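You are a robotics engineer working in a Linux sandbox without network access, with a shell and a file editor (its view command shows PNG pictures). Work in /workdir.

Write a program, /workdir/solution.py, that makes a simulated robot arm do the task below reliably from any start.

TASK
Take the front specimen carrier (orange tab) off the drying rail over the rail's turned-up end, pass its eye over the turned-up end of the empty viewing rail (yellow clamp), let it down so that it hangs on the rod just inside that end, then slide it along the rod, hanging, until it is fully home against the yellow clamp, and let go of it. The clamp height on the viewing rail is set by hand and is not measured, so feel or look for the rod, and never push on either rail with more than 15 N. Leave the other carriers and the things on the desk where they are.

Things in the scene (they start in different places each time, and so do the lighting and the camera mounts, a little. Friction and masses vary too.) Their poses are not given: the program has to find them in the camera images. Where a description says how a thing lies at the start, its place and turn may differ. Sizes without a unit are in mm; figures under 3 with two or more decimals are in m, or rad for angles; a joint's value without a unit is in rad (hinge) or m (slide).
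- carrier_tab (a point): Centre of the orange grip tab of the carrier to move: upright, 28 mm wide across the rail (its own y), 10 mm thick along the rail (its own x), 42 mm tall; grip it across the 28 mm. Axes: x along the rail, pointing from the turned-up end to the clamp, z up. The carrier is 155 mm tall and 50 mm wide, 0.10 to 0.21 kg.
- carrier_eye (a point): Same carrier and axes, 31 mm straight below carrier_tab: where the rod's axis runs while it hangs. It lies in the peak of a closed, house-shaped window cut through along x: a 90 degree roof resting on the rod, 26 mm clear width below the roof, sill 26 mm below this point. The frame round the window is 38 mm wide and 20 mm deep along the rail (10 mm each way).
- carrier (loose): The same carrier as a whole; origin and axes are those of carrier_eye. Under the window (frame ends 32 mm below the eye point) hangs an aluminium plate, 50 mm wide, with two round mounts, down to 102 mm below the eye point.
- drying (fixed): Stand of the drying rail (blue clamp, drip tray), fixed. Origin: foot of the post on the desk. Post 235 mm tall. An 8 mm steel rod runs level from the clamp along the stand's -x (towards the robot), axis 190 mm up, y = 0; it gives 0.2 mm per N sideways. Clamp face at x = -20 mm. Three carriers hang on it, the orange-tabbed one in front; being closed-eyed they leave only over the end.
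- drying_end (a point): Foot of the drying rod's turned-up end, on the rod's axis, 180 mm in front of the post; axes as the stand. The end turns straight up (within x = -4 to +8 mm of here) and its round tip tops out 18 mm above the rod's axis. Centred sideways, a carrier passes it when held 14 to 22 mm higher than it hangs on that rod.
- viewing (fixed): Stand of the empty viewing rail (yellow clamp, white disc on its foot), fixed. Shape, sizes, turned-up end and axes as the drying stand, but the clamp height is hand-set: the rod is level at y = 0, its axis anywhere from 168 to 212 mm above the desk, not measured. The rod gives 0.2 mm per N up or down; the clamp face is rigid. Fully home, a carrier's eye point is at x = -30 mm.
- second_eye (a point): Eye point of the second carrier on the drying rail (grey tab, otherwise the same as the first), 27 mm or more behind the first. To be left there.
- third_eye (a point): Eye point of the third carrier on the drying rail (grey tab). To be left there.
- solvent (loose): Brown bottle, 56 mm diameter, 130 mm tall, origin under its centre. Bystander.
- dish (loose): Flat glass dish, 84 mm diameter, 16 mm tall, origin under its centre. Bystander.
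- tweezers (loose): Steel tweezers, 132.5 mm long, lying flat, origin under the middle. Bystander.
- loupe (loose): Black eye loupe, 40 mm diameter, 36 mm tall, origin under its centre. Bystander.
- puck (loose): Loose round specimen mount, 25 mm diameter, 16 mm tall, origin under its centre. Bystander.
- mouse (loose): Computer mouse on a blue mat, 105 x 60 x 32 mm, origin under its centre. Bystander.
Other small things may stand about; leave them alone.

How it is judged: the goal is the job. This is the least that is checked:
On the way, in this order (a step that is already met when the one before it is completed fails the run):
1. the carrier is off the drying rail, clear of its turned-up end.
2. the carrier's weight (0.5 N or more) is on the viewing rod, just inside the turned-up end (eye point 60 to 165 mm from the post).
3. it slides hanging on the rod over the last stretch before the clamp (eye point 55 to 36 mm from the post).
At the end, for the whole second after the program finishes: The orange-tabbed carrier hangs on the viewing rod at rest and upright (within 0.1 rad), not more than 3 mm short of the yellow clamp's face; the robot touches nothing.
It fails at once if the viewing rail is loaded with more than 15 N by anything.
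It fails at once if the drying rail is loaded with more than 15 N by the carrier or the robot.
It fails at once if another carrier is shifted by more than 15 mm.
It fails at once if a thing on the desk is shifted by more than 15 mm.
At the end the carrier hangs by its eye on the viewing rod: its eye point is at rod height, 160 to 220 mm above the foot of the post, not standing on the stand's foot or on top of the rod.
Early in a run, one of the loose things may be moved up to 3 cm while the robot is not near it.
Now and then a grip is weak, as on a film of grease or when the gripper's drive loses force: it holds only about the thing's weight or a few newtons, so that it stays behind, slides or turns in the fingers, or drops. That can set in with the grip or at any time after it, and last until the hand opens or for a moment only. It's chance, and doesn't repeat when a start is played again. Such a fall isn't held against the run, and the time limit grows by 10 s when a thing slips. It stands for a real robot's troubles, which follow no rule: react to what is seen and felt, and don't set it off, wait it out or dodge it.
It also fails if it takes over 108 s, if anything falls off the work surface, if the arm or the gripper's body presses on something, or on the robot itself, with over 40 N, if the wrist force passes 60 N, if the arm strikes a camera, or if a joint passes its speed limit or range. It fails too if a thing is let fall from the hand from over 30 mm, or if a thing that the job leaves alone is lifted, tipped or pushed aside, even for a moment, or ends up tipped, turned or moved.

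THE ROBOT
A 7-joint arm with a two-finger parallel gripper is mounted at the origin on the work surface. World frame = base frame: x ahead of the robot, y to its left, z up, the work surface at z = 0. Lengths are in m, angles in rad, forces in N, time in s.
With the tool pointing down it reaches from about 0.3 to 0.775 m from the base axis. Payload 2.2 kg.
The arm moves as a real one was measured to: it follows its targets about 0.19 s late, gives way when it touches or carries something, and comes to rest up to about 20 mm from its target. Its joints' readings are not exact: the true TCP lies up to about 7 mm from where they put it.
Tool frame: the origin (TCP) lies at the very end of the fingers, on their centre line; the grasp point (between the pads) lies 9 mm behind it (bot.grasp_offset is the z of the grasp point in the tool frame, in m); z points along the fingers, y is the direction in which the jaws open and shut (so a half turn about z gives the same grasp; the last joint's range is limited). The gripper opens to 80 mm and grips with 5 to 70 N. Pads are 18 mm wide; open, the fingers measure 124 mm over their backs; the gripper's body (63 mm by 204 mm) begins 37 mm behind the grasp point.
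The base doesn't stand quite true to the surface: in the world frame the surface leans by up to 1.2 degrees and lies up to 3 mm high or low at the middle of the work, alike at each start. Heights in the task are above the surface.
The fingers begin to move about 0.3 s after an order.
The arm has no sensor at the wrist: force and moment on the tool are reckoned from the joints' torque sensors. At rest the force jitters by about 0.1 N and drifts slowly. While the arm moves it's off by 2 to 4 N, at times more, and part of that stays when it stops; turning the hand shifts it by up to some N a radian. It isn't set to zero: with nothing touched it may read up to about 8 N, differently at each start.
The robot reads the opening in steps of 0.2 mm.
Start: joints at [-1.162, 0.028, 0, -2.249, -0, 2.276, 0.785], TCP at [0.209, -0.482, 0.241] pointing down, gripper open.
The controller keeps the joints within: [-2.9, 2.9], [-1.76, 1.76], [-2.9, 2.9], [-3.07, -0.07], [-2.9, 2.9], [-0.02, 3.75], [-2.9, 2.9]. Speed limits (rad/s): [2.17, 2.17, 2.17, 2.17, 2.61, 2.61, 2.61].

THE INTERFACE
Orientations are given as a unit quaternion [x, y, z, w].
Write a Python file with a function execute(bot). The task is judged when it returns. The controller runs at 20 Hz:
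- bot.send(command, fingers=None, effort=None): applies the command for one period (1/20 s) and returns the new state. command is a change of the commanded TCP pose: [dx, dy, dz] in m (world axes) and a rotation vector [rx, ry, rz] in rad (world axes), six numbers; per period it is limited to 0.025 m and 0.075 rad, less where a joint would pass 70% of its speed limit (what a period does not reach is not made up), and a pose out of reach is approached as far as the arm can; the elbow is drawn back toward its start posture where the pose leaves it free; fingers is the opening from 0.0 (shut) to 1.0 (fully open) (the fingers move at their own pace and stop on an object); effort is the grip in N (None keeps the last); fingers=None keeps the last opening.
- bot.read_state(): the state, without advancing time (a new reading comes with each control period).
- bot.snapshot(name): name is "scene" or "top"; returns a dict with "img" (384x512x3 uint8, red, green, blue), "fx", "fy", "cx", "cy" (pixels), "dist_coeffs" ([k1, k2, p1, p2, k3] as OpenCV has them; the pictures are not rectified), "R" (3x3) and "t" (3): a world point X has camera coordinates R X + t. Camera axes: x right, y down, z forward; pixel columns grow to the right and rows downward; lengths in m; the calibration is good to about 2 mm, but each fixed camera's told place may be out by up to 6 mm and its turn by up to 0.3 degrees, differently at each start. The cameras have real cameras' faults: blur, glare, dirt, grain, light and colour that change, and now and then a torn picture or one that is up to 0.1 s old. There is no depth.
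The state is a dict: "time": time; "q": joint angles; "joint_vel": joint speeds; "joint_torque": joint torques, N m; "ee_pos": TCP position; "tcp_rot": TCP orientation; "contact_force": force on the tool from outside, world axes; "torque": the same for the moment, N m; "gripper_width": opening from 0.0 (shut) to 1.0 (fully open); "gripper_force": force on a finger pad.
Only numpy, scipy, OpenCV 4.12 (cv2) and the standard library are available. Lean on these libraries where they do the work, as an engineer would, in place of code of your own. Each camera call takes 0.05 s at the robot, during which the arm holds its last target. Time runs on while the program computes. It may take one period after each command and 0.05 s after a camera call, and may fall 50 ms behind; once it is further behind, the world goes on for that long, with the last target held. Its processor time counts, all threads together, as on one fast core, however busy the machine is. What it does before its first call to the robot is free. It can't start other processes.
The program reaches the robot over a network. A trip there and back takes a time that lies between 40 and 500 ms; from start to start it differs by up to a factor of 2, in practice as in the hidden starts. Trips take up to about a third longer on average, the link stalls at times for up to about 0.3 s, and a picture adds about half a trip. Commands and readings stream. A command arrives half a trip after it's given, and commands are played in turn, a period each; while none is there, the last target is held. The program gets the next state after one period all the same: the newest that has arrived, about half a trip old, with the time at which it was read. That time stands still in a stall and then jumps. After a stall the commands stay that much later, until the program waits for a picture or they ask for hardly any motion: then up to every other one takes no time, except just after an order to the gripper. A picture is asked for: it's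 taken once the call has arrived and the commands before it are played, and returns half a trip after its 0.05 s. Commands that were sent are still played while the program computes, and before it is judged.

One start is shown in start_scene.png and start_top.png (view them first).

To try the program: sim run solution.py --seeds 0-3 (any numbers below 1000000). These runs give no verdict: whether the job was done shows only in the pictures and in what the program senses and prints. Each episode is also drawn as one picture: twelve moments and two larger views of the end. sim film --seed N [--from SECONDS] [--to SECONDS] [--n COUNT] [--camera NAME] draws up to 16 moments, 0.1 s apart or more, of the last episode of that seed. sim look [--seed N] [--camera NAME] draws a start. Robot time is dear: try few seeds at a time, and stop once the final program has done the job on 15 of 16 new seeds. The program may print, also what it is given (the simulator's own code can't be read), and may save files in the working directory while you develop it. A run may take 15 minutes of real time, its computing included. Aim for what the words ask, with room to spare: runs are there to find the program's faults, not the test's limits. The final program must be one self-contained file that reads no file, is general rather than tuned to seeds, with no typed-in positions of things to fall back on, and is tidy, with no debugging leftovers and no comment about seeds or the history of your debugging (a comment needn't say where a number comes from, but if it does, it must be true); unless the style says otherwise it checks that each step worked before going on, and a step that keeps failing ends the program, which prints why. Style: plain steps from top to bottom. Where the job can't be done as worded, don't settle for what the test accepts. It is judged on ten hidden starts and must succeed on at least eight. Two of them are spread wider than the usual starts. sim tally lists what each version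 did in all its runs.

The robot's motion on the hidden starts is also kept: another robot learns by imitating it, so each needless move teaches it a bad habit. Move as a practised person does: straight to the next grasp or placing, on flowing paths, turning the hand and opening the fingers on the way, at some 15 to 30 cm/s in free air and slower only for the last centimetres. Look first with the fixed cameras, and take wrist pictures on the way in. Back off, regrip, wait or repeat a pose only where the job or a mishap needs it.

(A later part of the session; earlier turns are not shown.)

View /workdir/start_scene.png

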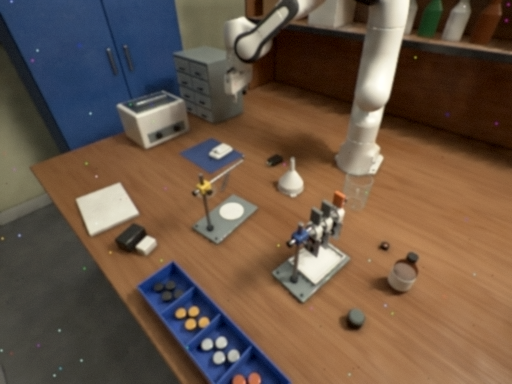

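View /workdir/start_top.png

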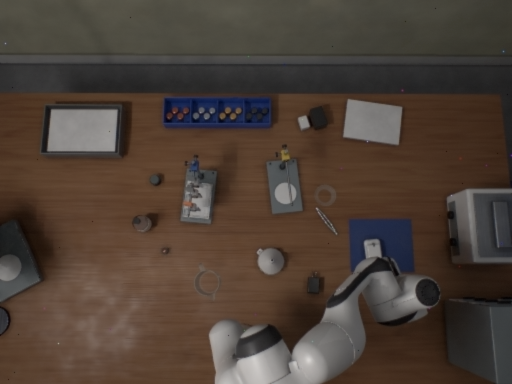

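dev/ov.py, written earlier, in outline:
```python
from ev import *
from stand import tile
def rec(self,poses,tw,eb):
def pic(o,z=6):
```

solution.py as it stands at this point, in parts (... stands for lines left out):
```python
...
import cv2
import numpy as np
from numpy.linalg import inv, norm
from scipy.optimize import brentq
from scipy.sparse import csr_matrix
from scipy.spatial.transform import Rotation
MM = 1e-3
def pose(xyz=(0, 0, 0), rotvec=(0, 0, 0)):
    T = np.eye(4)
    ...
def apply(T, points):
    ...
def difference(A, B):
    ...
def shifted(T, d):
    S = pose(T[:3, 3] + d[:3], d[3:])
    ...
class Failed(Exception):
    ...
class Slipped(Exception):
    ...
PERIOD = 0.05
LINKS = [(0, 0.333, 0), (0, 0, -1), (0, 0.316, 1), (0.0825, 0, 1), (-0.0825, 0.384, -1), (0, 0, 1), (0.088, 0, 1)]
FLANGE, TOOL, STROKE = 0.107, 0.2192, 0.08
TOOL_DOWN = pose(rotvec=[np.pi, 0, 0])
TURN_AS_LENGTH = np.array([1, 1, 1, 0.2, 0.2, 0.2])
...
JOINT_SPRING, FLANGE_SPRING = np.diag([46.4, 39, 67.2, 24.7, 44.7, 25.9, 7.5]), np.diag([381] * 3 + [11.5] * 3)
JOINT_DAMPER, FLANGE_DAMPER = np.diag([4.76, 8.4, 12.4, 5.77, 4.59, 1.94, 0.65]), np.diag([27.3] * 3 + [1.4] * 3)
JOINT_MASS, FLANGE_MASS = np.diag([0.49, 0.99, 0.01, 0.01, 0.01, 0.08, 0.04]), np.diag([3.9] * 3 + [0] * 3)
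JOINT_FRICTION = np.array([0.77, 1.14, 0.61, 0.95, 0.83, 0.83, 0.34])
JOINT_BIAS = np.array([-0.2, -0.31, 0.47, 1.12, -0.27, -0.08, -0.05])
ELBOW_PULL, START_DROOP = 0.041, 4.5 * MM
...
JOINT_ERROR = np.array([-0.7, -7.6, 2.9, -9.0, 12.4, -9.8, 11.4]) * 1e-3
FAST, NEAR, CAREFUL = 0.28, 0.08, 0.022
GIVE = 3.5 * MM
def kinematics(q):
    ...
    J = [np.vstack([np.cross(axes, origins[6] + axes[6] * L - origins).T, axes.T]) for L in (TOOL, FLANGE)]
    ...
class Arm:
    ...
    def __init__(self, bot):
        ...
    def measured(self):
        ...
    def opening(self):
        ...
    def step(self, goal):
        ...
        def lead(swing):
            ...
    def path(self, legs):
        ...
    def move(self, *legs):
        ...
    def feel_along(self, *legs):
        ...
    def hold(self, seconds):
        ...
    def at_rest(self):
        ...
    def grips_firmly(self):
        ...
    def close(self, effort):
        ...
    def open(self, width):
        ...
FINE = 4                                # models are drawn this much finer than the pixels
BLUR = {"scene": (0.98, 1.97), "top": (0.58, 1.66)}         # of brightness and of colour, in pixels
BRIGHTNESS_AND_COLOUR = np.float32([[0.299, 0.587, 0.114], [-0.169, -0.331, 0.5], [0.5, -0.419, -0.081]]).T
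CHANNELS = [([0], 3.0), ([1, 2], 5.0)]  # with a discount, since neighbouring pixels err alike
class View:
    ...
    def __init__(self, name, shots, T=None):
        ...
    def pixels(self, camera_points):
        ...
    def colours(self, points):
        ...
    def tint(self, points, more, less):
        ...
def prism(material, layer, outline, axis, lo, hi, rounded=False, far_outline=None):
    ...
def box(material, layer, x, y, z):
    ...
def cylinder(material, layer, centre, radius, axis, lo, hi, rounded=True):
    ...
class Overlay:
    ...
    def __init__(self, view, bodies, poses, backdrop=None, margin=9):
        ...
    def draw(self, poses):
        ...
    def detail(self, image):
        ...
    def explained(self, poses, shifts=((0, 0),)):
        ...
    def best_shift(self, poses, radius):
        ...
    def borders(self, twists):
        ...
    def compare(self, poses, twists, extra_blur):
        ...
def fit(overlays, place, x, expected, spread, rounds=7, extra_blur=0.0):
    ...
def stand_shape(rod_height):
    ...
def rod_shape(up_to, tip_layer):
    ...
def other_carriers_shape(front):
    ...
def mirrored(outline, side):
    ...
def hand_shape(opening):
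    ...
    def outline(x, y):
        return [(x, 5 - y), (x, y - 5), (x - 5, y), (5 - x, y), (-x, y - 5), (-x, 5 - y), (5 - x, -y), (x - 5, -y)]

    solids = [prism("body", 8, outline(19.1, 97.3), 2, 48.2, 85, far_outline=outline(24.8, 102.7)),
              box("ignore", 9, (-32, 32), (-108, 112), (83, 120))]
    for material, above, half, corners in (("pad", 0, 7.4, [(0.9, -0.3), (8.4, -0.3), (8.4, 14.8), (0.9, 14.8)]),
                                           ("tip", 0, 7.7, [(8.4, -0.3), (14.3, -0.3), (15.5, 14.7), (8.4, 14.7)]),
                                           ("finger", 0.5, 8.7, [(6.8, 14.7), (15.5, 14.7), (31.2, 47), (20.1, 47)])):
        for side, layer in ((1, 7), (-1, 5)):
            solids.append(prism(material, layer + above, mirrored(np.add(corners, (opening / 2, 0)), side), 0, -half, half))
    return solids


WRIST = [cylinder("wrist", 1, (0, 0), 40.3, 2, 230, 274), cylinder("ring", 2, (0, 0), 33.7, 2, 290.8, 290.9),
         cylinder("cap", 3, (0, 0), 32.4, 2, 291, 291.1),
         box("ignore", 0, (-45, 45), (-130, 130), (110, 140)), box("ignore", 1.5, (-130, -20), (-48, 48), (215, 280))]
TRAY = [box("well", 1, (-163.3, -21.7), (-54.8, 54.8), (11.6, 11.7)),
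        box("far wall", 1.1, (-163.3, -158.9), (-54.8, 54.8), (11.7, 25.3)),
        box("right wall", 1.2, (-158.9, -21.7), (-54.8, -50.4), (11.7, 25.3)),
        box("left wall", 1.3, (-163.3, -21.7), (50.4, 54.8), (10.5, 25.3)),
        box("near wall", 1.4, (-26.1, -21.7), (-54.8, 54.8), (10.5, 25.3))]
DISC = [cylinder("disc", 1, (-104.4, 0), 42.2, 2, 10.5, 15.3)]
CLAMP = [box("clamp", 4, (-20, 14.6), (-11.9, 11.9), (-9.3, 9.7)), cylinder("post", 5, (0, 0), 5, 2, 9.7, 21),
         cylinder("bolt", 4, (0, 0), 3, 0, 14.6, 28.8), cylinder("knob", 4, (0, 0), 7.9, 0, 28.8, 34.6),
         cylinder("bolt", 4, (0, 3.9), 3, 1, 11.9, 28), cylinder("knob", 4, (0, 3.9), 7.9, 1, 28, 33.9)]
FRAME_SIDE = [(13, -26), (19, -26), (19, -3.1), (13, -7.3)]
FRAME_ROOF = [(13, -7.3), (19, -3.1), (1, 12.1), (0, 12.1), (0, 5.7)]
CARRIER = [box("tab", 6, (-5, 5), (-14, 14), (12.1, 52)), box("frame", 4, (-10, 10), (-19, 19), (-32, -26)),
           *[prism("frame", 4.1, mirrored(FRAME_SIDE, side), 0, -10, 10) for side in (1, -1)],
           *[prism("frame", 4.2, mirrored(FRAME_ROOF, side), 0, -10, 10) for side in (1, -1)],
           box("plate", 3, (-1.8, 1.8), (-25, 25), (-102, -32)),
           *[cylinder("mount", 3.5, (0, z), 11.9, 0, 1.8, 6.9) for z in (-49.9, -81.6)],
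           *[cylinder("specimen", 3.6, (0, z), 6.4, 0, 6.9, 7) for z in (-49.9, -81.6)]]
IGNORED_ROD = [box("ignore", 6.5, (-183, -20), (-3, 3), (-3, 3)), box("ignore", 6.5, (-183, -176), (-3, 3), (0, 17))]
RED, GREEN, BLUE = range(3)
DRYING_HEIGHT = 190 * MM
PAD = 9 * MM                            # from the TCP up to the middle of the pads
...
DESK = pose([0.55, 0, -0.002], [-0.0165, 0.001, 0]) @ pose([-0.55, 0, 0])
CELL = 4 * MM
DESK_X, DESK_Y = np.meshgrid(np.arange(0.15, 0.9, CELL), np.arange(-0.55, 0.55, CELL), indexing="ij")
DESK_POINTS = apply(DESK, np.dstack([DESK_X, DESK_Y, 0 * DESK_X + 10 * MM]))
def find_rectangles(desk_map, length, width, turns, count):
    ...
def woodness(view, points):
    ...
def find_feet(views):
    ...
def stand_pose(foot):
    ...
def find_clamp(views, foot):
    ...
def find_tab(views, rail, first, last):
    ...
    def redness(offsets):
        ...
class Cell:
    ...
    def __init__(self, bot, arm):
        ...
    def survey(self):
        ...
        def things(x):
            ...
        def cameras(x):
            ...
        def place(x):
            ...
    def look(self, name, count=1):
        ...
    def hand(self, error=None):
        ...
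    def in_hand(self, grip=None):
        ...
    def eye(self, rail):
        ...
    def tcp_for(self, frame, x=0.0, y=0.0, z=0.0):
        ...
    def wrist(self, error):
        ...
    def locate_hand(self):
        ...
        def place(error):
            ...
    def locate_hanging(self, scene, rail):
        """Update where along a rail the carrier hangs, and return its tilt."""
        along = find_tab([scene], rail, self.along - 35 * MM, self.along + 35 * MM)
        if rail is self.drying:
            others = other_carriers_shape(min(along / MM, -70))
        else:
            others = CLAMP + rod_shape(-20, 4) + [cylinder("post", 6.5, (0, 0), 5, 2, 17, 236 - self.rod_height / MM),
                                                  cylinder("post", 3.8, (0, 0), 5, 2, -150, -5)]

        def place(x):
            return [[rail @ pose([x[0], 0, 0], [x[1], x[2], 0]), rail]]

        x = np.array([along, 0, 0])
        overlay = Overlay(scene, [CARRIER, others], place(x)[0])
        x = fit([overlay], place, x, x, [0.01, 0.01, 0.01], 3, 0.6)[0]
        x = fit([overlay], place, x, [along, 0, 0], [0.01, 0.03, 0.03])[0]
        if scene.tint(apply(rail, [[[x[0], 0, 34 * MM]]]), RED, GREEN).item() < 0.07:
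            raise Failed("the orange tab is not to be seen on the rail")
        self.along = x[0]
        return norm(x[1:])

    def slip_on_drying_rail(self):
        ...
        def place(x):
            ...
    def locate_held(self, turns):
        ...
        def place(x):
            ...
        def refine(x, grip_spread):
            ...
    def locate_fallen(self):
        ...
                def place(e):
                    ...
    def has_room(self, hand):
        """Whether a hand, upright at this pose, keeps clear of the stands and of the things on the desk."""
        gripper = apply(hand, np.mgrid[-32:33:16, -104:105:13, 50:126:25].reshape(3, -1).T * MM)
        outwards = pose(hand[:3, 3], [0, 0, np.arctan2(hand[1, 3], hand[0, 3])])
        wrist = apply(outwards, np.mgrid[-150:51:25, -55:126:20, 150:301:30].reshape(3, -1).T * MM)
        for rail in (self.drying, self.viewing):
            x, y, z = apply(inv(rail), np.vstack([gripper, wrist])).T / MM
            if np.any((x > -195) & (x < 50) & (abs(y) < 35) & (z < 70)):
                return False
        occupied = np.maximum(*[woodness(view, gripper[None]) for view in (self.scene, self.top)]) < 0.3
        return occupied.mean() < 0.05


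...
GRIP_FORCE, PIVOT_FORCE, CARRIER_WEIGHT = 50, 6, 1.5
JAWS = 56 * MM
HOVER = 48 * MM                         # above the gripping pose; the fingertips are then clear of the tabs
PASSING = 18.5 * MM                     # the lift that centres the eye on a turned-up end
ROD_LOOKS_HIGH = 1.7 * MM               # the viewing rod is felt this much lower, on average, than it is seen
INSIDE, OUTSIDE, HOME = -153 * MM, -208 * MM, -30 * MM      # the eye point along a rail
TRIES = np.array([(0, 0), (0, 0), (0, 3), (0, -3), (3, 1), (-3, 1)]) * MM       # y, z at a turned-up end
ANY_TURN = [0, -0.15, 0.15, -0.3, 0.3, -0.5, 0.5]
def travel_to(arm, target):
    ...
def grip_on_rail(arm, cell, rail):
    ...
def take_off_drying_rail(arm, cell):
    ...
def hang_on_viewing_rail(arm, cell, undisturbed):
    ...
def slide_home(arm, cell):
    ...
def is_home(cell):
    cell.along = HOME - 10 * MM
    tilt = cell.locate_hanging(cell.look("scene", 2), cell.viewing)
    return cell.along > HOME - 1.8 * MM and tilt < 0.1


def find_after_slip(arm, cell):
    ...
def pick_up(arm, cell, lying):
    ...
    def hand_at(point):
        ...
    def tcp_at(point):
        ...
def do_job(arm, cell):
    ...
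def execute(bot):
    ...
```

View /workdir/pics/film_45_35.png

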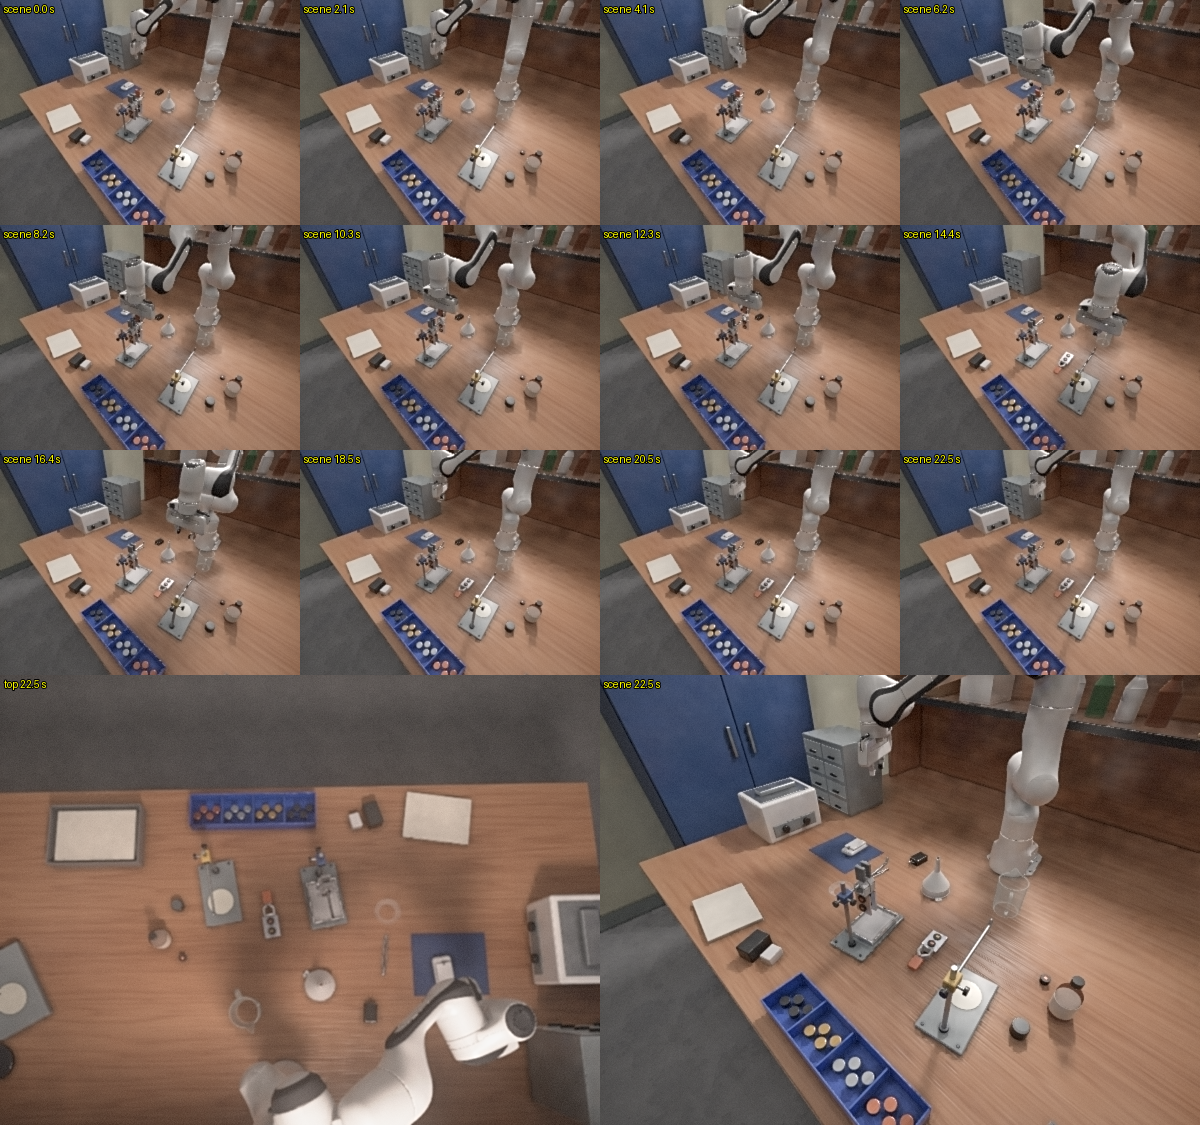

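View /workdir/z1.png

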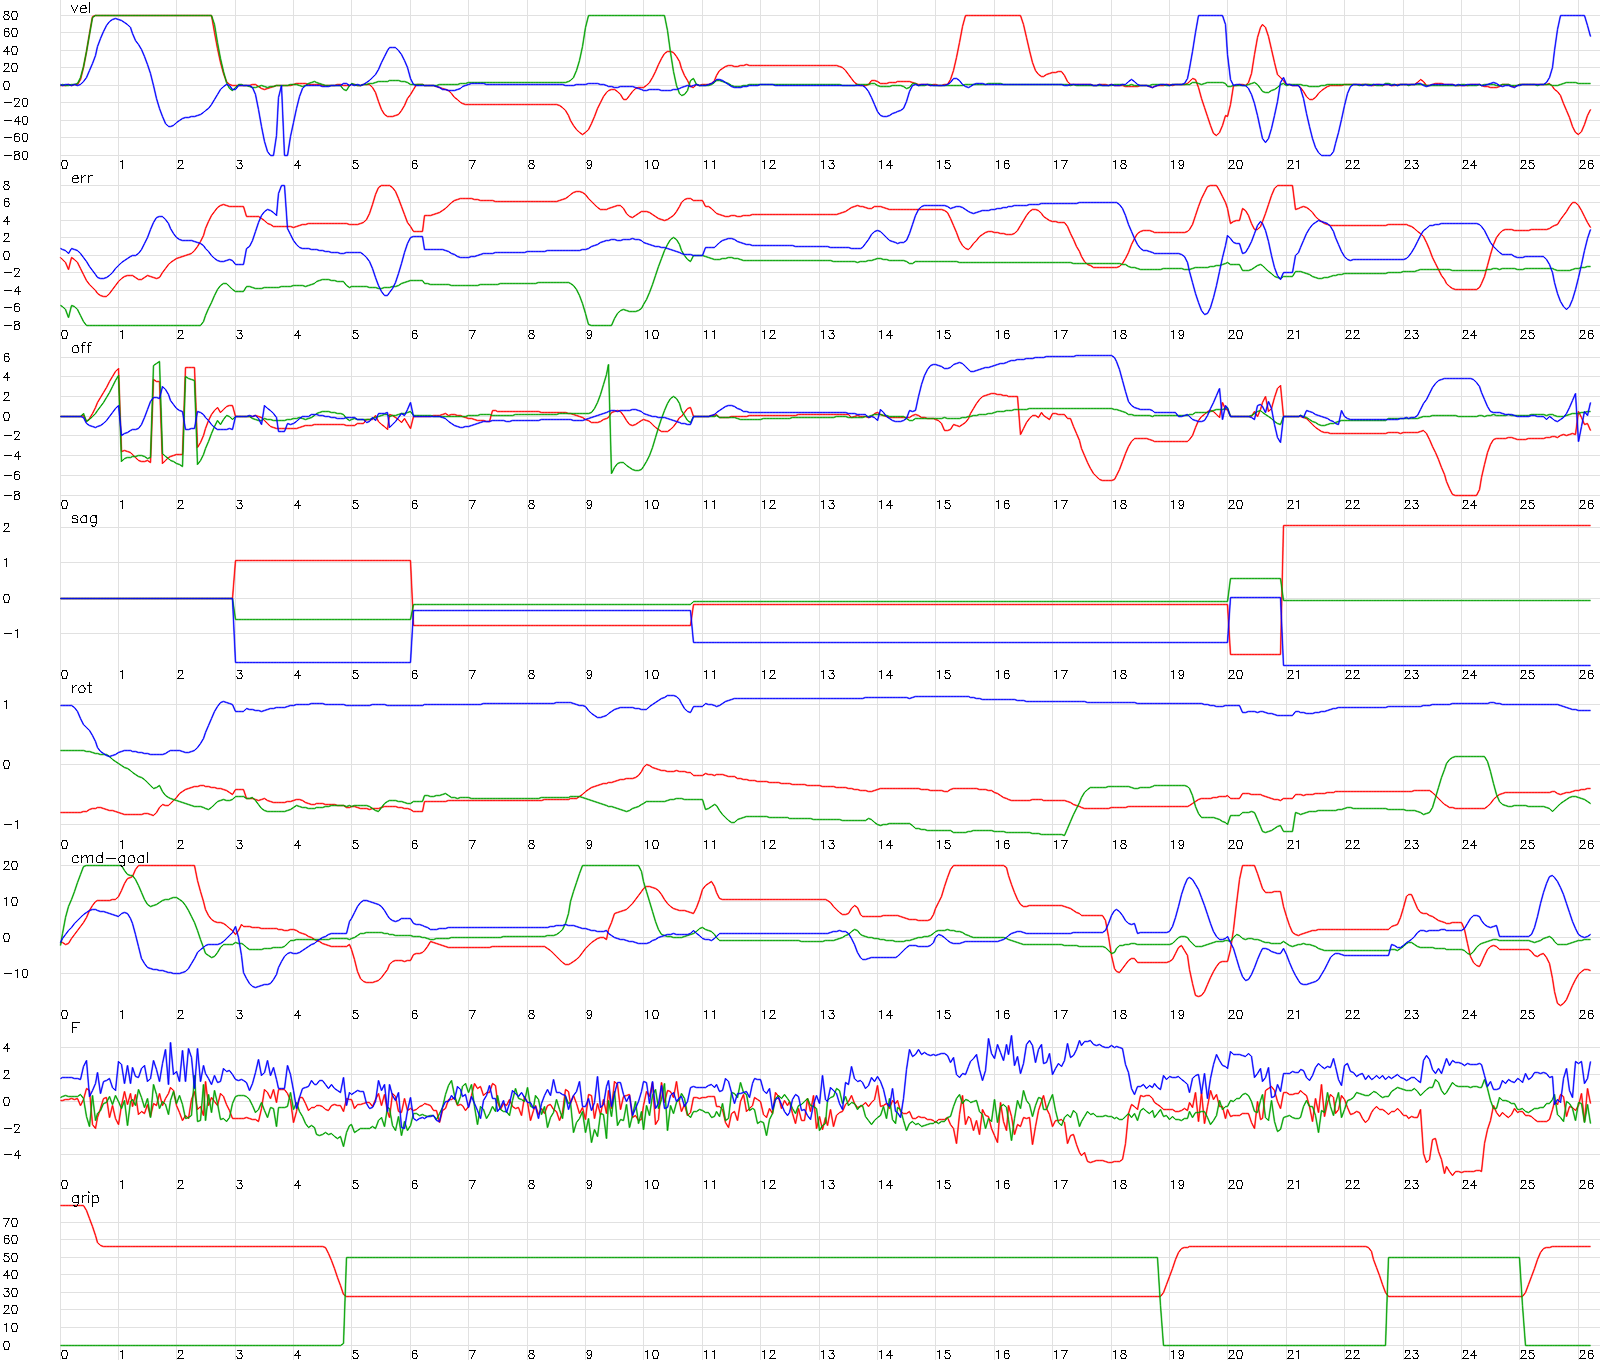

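```bash
cd /workdir; python3 - <<'E'
s=open('solution.py').read()
def rep(a,b):
    global s
    assert s.count(a)>=1,a
    s=s.replace(a,b)
def cut(a,b,new):
    global s
    i=s.index(a);j=s.index(b,i) if b else len(s);s=s[:i]+new+s[j:]
rep('''11.9, 0, 1.8, 6.9) for z in (-49.9, -81.6)],
           *[cylinder("specimen", 3.6, (0, z), 6.4, 0, 6.9, 7) for z in (-49.9, -81.6)]]''','''11.9, 0, 1.8, 6.9) for z in (-49.9, -81.6)],
           *[cylinder("specimen", 3.6, (0, z), 6.4, 0, 6.9, 7) for z in (-49.9, -81.6)]]''')
cut("        gripper = apply(hand, np.mgrid","        occupied",'''        def block(T, x, y, z):
            return apply(T, np.mgrid[x[0]:x[1]:8j, y[0]:y[1]:14j, z[0]:z[1]:8j].reshape(3, -1).T * MM)

        outwards = pose(hand[:3, 3], [0, 0, np.arctan2(hand[1, 3], hand[0, 3])])
        gripper = block(hand, (-32, 32), (-104, 104), (46, 125))
        points = np.vstack([gripper, block(hand, (-48, 48), (-90, 48), (115, 165)),
                            block(outwards, (-48, 48), (-48, 48), (165, 300)),
                            block(outwards, (-140, -35), (-55, 130), (165, 300))])
        for rail, hanging in ((self.drying, True), (self.viewing, False)):
            x, y, z = apply(inv(rail), points).T / MM
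            at_rod = (x > -196) & (abs(y) < 16) & (z > -18) & (z < 30)
            at_post = (x > -32) & (abs(y) < 45) & (z < 80)
            at_carriers = hanging & (x > -140) & (abs(y) < 37) & (z > -114) & (z < 64)
            if np.any((at_rod | at_post | at_carriers) & (x < 50)):
                return False
''')
open('solution.py','w').write(s)
E
cat > dev/e5.py <<'E'
from ov import *
import multiprocessing as mp
cv2.setNumThreads(1)
def run(f):
    d=pickle.load(open(f,'rb'));sv,looks,T=load(f)
    if 'end' not in looks or len(looks['end'][0])!=2 or any(k in f for k in('r7942','r7880','6062','6761','4075')): return
    c=cell_for(sv,looks);at(c,looks['end']);sc=c.look('scene',2);rail=c.viewing;o=[]
    others=CLAMP+rod_shape(-20,4)+[cylinder("post",6.5,(0,0),5,2,17,236-c.rod_height/MM),cylinder("post",3.8,(0,0),5,2,-150,-5)]
    ign=[box('ignore',4,(-20,35),(-11,11),(-9,9)),box('ignore',4,(-4,12),(0,33),(-7,7)),box('ignore',6.5,(-4,4),(-4,4),(-150,236-c.rod_height/MM)),box('ignore',2,(-180,-20),(-3,3),(-3,3))]
    place=lambda x:[[rail@pose([x[0],0,0],[x[1],x[2],0]),rail]]
    for oth,bd in((others,None),(others,c.scene),(ign,c.scene)):
        for sp in([.03,.03],[.03,.003],[.003,.003]):
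            x=np.array([-.031,0,0]);ov=Overlay(sc,[CARRIER,oth],place(x)[0],bd);x=fit([ov],place,x,x,[.01]+sp)[0];o.append(x[0]*1e3+30)
    print(f,round(rail[1,3],2),np.array(o));return o
with mp.Pool(4) as p: R=np.array([r for r in p.map(run,sorted(glob.glob('data/[grs]*.pkl'))) if r])
np.set_printoptions(precision=2);print(R.mean(0),R.std(0))
for f in ('data/d7919.pkl','data/d1764.pkl'):
    d=pickle.load(open(f,'rb'));sh=d['shots'];sv=[(n,x) for n,x,_,_ in sh[:5]];c=cell_for(sv,{'hover':(0,sh[0][2])});at(c,([(n,x) for n,x,_,_ in sh[-4:]],sh[-1][2]));L=c.locate_fallen()
    p=apply(L,[0,0,.024]);print(p,[c.has_room(pose(p+[-dx,0,dz],[0,0,np.arctan2(L[0,1],-L[1,1])])) for dx,dz in((0,0),(.03,.08),(.13,.12))])
E
export OMP_NUM_THREADS=1 OPENBLAS_NUM_THREADS=1; python3 dev/e5.py
```

```text
data/r3919.pkl 0.22 [ 0.11 -0.16 -0.36  0.43  0.42  0.34  0.72  0.41  0.64]
data/r8878.pkl 0.08 [-0.1  -0.2  -0.29 -0.1  -0.17 -0.28 -0.18 -0.1  -0.36]
data/r2980.pkl 0.01 [0.59 0.48 0.21 0.42 0.43 0.37 1.5  1.19 1.1 ]
data/r8887.pkl -0.1 [0.88 0.73 0.35 1.46 0.96 0.99 2.11 1.91 1.85]
data/r0041.pkl -0.07 [0.54 0.14 0.73 0.95 0.05 0.   1.76 0.64 0.75]
data/s7880.pkl 0.19 [-1.8  -1.77 -1.87 -1.34 -0.85 -0.84 -0.66 -0.51 -0.62]
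data/r1796.pkl -0.07 [-0.87 -0.62 -0.73 -0.37 -0.23 -0.36  0.42  0.39  0.33]
data/r5564.pkl -0.19 [-1.15 -1.12 -0.94 -1.12 -1.14 -0.97 -1.06 -0.93 -0.88]
data/s7942.pkl 0.15 [-0.32 -0.28 -0.59 -0.26 -0.13 -0.17 -0.03 -0.03 -0.08]
[-0.24 -0.31 -0.39  0.01 -0.07 -0.1   0.51  0.33  0.3 ] [0.84 0.73 0.73 0.86 0.61 0.58 1.04 0.81 0.83]
[0.58 0.05 0.01] [np.True_, np.True_, np.True_]
[0.58 0.03 0.01] [np.False_, np.True_, np.True_]
```

```bash
cd /workdir; python3 - <<'E'
s=open('solution.py').read()
def rep(a,b):
    global s
    assert s.count(a)>=1,a
    s=s.replace(a,b)
rep("overlay = Overlay(scene, [CARRIER, others], place(x)[0])","overlay = Overlay(scene, [CARRIER, others], place(x)[0], None if rail is self.drying else self.scene)")
rep("[along, 0, 0], [0.01, 0.03, 0.03])","[along, 0, 0], [0.01, 0.05, 0.008])")
rep("HOME - 1.8 * MM","HOME - 2 * MM")
open('solution.py','w').write(s)
E
cat solution.py dev/wrap.py > dev/run.py; (cat dev/run.py dev/drop.py; echo FRAC=0.1) > dev/rund.py; sim run dev/rund.py --seeds 35; (cat dev/run.py dev/drop.py; echo FRAC=0.95) > dev/rund.py; sim run dev/rund.py --seeds 37-39
```

```text
seed 35: ran (57.52 s, 2.92 s of it while the program computed)
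  peaks (forces smoothed over 0.04 s; joint_speed as a share of its limit): {'wrist_N': 8.54, 'joint_speed': 0.5}
  printed:
      0.0 survey True [ 664.68 -114.48  189.8 ] [679.13 225.1  188.71] [-126.88  194.52] [0.2  0.12 0.16 0.06]
      6.1 locate_hand [-0.26 -1.86  1.56] [0.17 0.44]
      6.1 locate_hanging -126.8 0.01 [0.24]
      9.7 slip_on_drying_rail -0.6 [-1.07 30.01  0.  ]
    Slip: the carrier has left the fingers.
      20.2 locate_fallen [[-0.01  0.09  1.    0.56]
     [ 0.03 -1.    0.09  0.04]
     [ 1.    0.03  0.01  0.01]
     [ 0.    0.    0.    1.  ]]
      34.0 locate_held True [ 1.1  -2.87  1.86] [ -0.43  38.34 505.22] [0.09 0.36]
    The carrier has shifted in the fingers.
      37.3 locate_held True [ 1.52 -2.18  1.86] [ -0.85  32.11 493.8 ] [0.12 0.43]
    The carrier has shifted in the fingers.
      39.1 locate_held False [ 1.76 -2.09  2.02] [ -0.79  31.76 497.06] [0.13 0.39]
    Slip: the grip has to be renewed before the slide.
      47.2 locate_hand [ 1.32 -2.22  1.95] [0.28 0.26]
      47.2 locate_hanging -152.3 0.00 [0.15]
      hung [-152.22    0.32    0.01] [-1.76  0.03 -2.08]
      home [-25.76   1.05   1.94]
      56.0 locate_hanging -30.9 0.02 [0.16]
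    Done: the carrier hangs against the yellow clamp.
      id 7919 weak steps 67
seed 35 drawn, picture: /workdir/pics/film_46_35.png
1 run
seed 37: ran (22.53 s, 1.82 s of it while the program computed)
  peaks (forces smoothed over 0.04 s; joint_speed as a share of its limit): {'wrist_N': 1.74, 'joint_speed': 0.25}
  printed:
      0.0 survey True [633.37 137.76 185.67] [ 646.25 -127.29  174.58] [-128.87  174.55] [0.1  0.1  0.1  0.09]
      6.1 locate_hand [5.53 1.04 0.88] [0.24 0.36]
      6.1 locate_hanging -129.1 0.02 [0.12]
      9.7 slip_on_drying_rail 0.9 [-1.36 30.73  0.  ]
      15.2 locate_held True [6.14 2.5  1.38] [ -2.41  55.11 -38.18] [0.15 0.2 ]
    The carrier has shifted in the fingers.
    Slip: the carrier has left the fingers.
      20.4 locate_fallen [[-0.04 -1.    0.03  0.45]
     [ 0.22  0.03  0.97 -0.15]
     [-0.97  0.05  0.22  0.01]
     [ 0.    0.    0.    1.  ]]
    Stopped: the carrier has fallen where the hand has no room to pick it up.
      id 7301 weak steps 3
seed 38: ran (24.19 s, 2.1 s of it while the program computed)
  peaks (forces smoothed over 0.04 s; joint_speed as a share of its limit): {'wrist_N': 2.33, 'joint_speed': 0.27}
  printed:
      0.0 survey True [679.81 211.9  184.4 ] [ 706.07 -100.94  178.27] [-137.21  178.73] [0.15 0.09 0.13 0.06]
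      7.0 locate_hand [-0.3  -2.57  1.82] [0.27 0.37]
      7.0 locate_hanging -137.5 0.01 [0.17]
      10.5 slip_on_drying_rail 0.4 [-1.63 29.46  0.  ]
      16.3 locate_held True [ 0.51 -0.61  2.42] [-1.52 63.19  5.13] [0.07 0.44]
    The carrier has shifted in the fingers.
    Slip: the carrier has left the fingers.
      22.0 locate_fallen [[-0.1  -0.16  0.98  0.6 ]
     [ 0.11 -0.98 -0.14 -0.1 ]
     [ 0.99  0.09  0.12  0.03]
     [ 0.    0.    0.    1.  ]]
    Stopped: the carrier has fallen where the hand has no room to pick it up.
      id 571 weak steps 1
seed 39: ran (21.9 s, 1.85 s of it while the program computed)
  peaks (forces smoothed over 0.04 s; joint_speed as a share of its limit): {'wrist_N': 2.43, 'joint_speed': 0.24}
  printed:
      0.0 survey True [ 644.87 -177.05  190.85] [640.25  85.   201.09] [-132.94  204.55] [0.19 0.12 0.18 0.11]
      5.3 locate_hand [4.39 2.47 1.61] [0.19 0.44]
      5.3 locate_hanging -132.2 0.02 [0.24]
      8.7 slip_on_drying_rail -0.1 [-1.12 29.71  0.  ]
      14.1 locate_held True [4.77 1.55 2.45] [-0.85 59.3  42.23] [0.09 0.47]
    The carrier has shifted in the fingers.
    Slip: the carrier has left the fingers.
      19.8 locate_fallen [[-0.04  0.21  0.98  0.53]
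     [ 0.03  0.98 -0.21  0.1 ]
     [-1.    0.02 -0.04  0.02]
     [ 0.    0.    0.    1.  ]]
    Stopped: the carrier has fallen where the hand has no room to pick it up.
      id 7251 weak steps 1
seed 37 drawn, picture: /workdir/pics/film_49_37.png
seed 38 drawn, picture: /workdir/pics/film_49_38.png
seed 39 drawn, picture: /workdir/pics/film_49_39.png
3 run
```

View /workdir/pics/film_46_35.png

```bash
cd /workdir; python3 -c "
import cv2,numpy as np
cv2.imwrite('z1.png',np.vstack([cv2.imread('pics/film_49_%d.png'%k)[675:] for k in (37,38,39)]))"; sim film --seed 35 --from 25 --to 34 --n 16
```

View /workdir/z1.png

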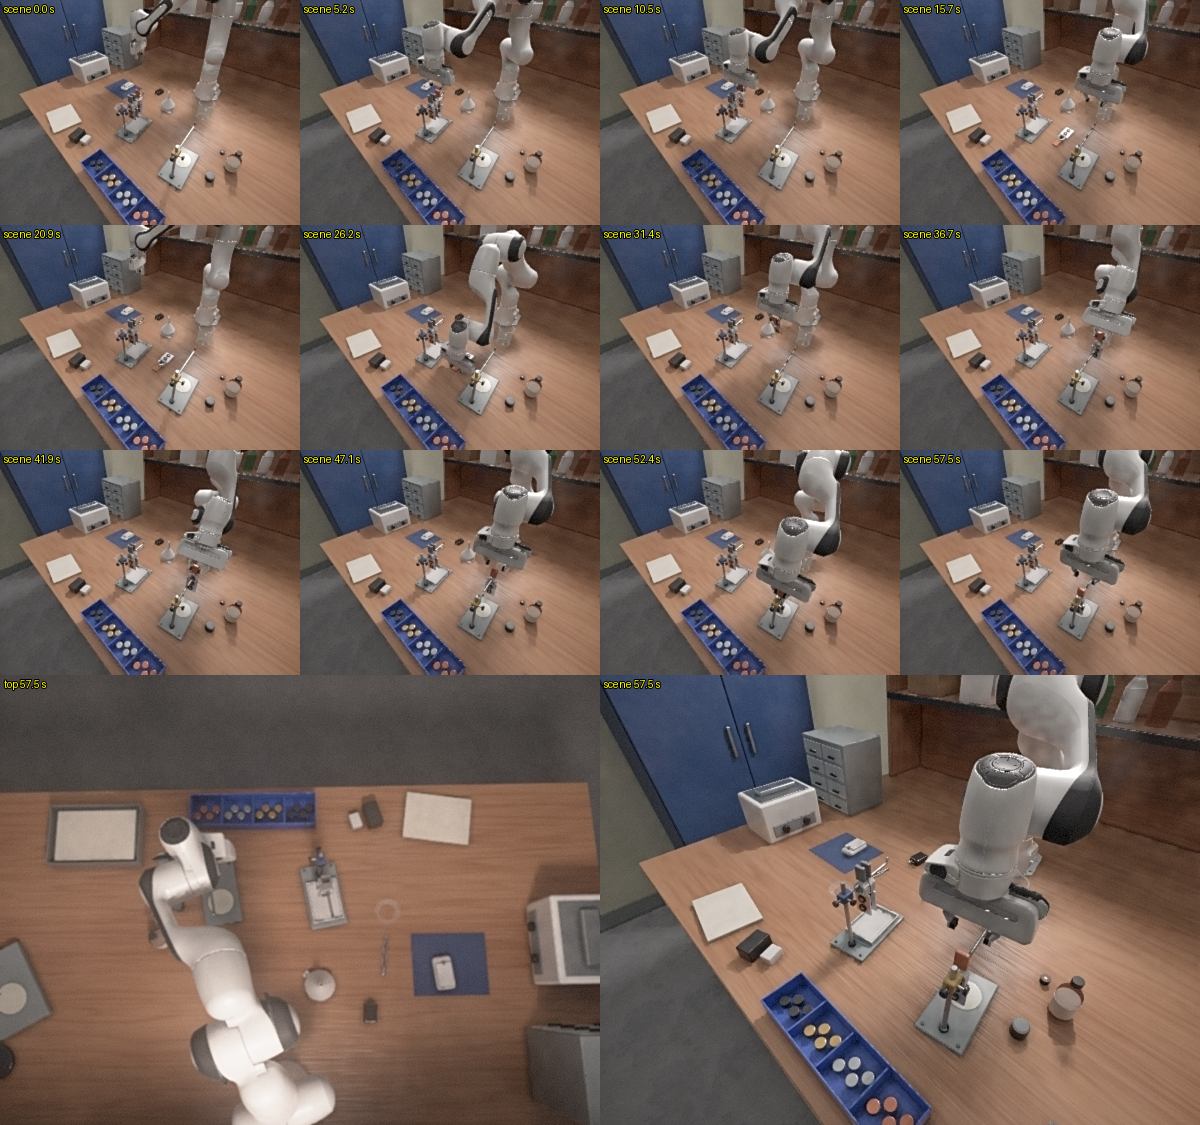

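```text
picture: /workdir/pics/part_1_35.png
```

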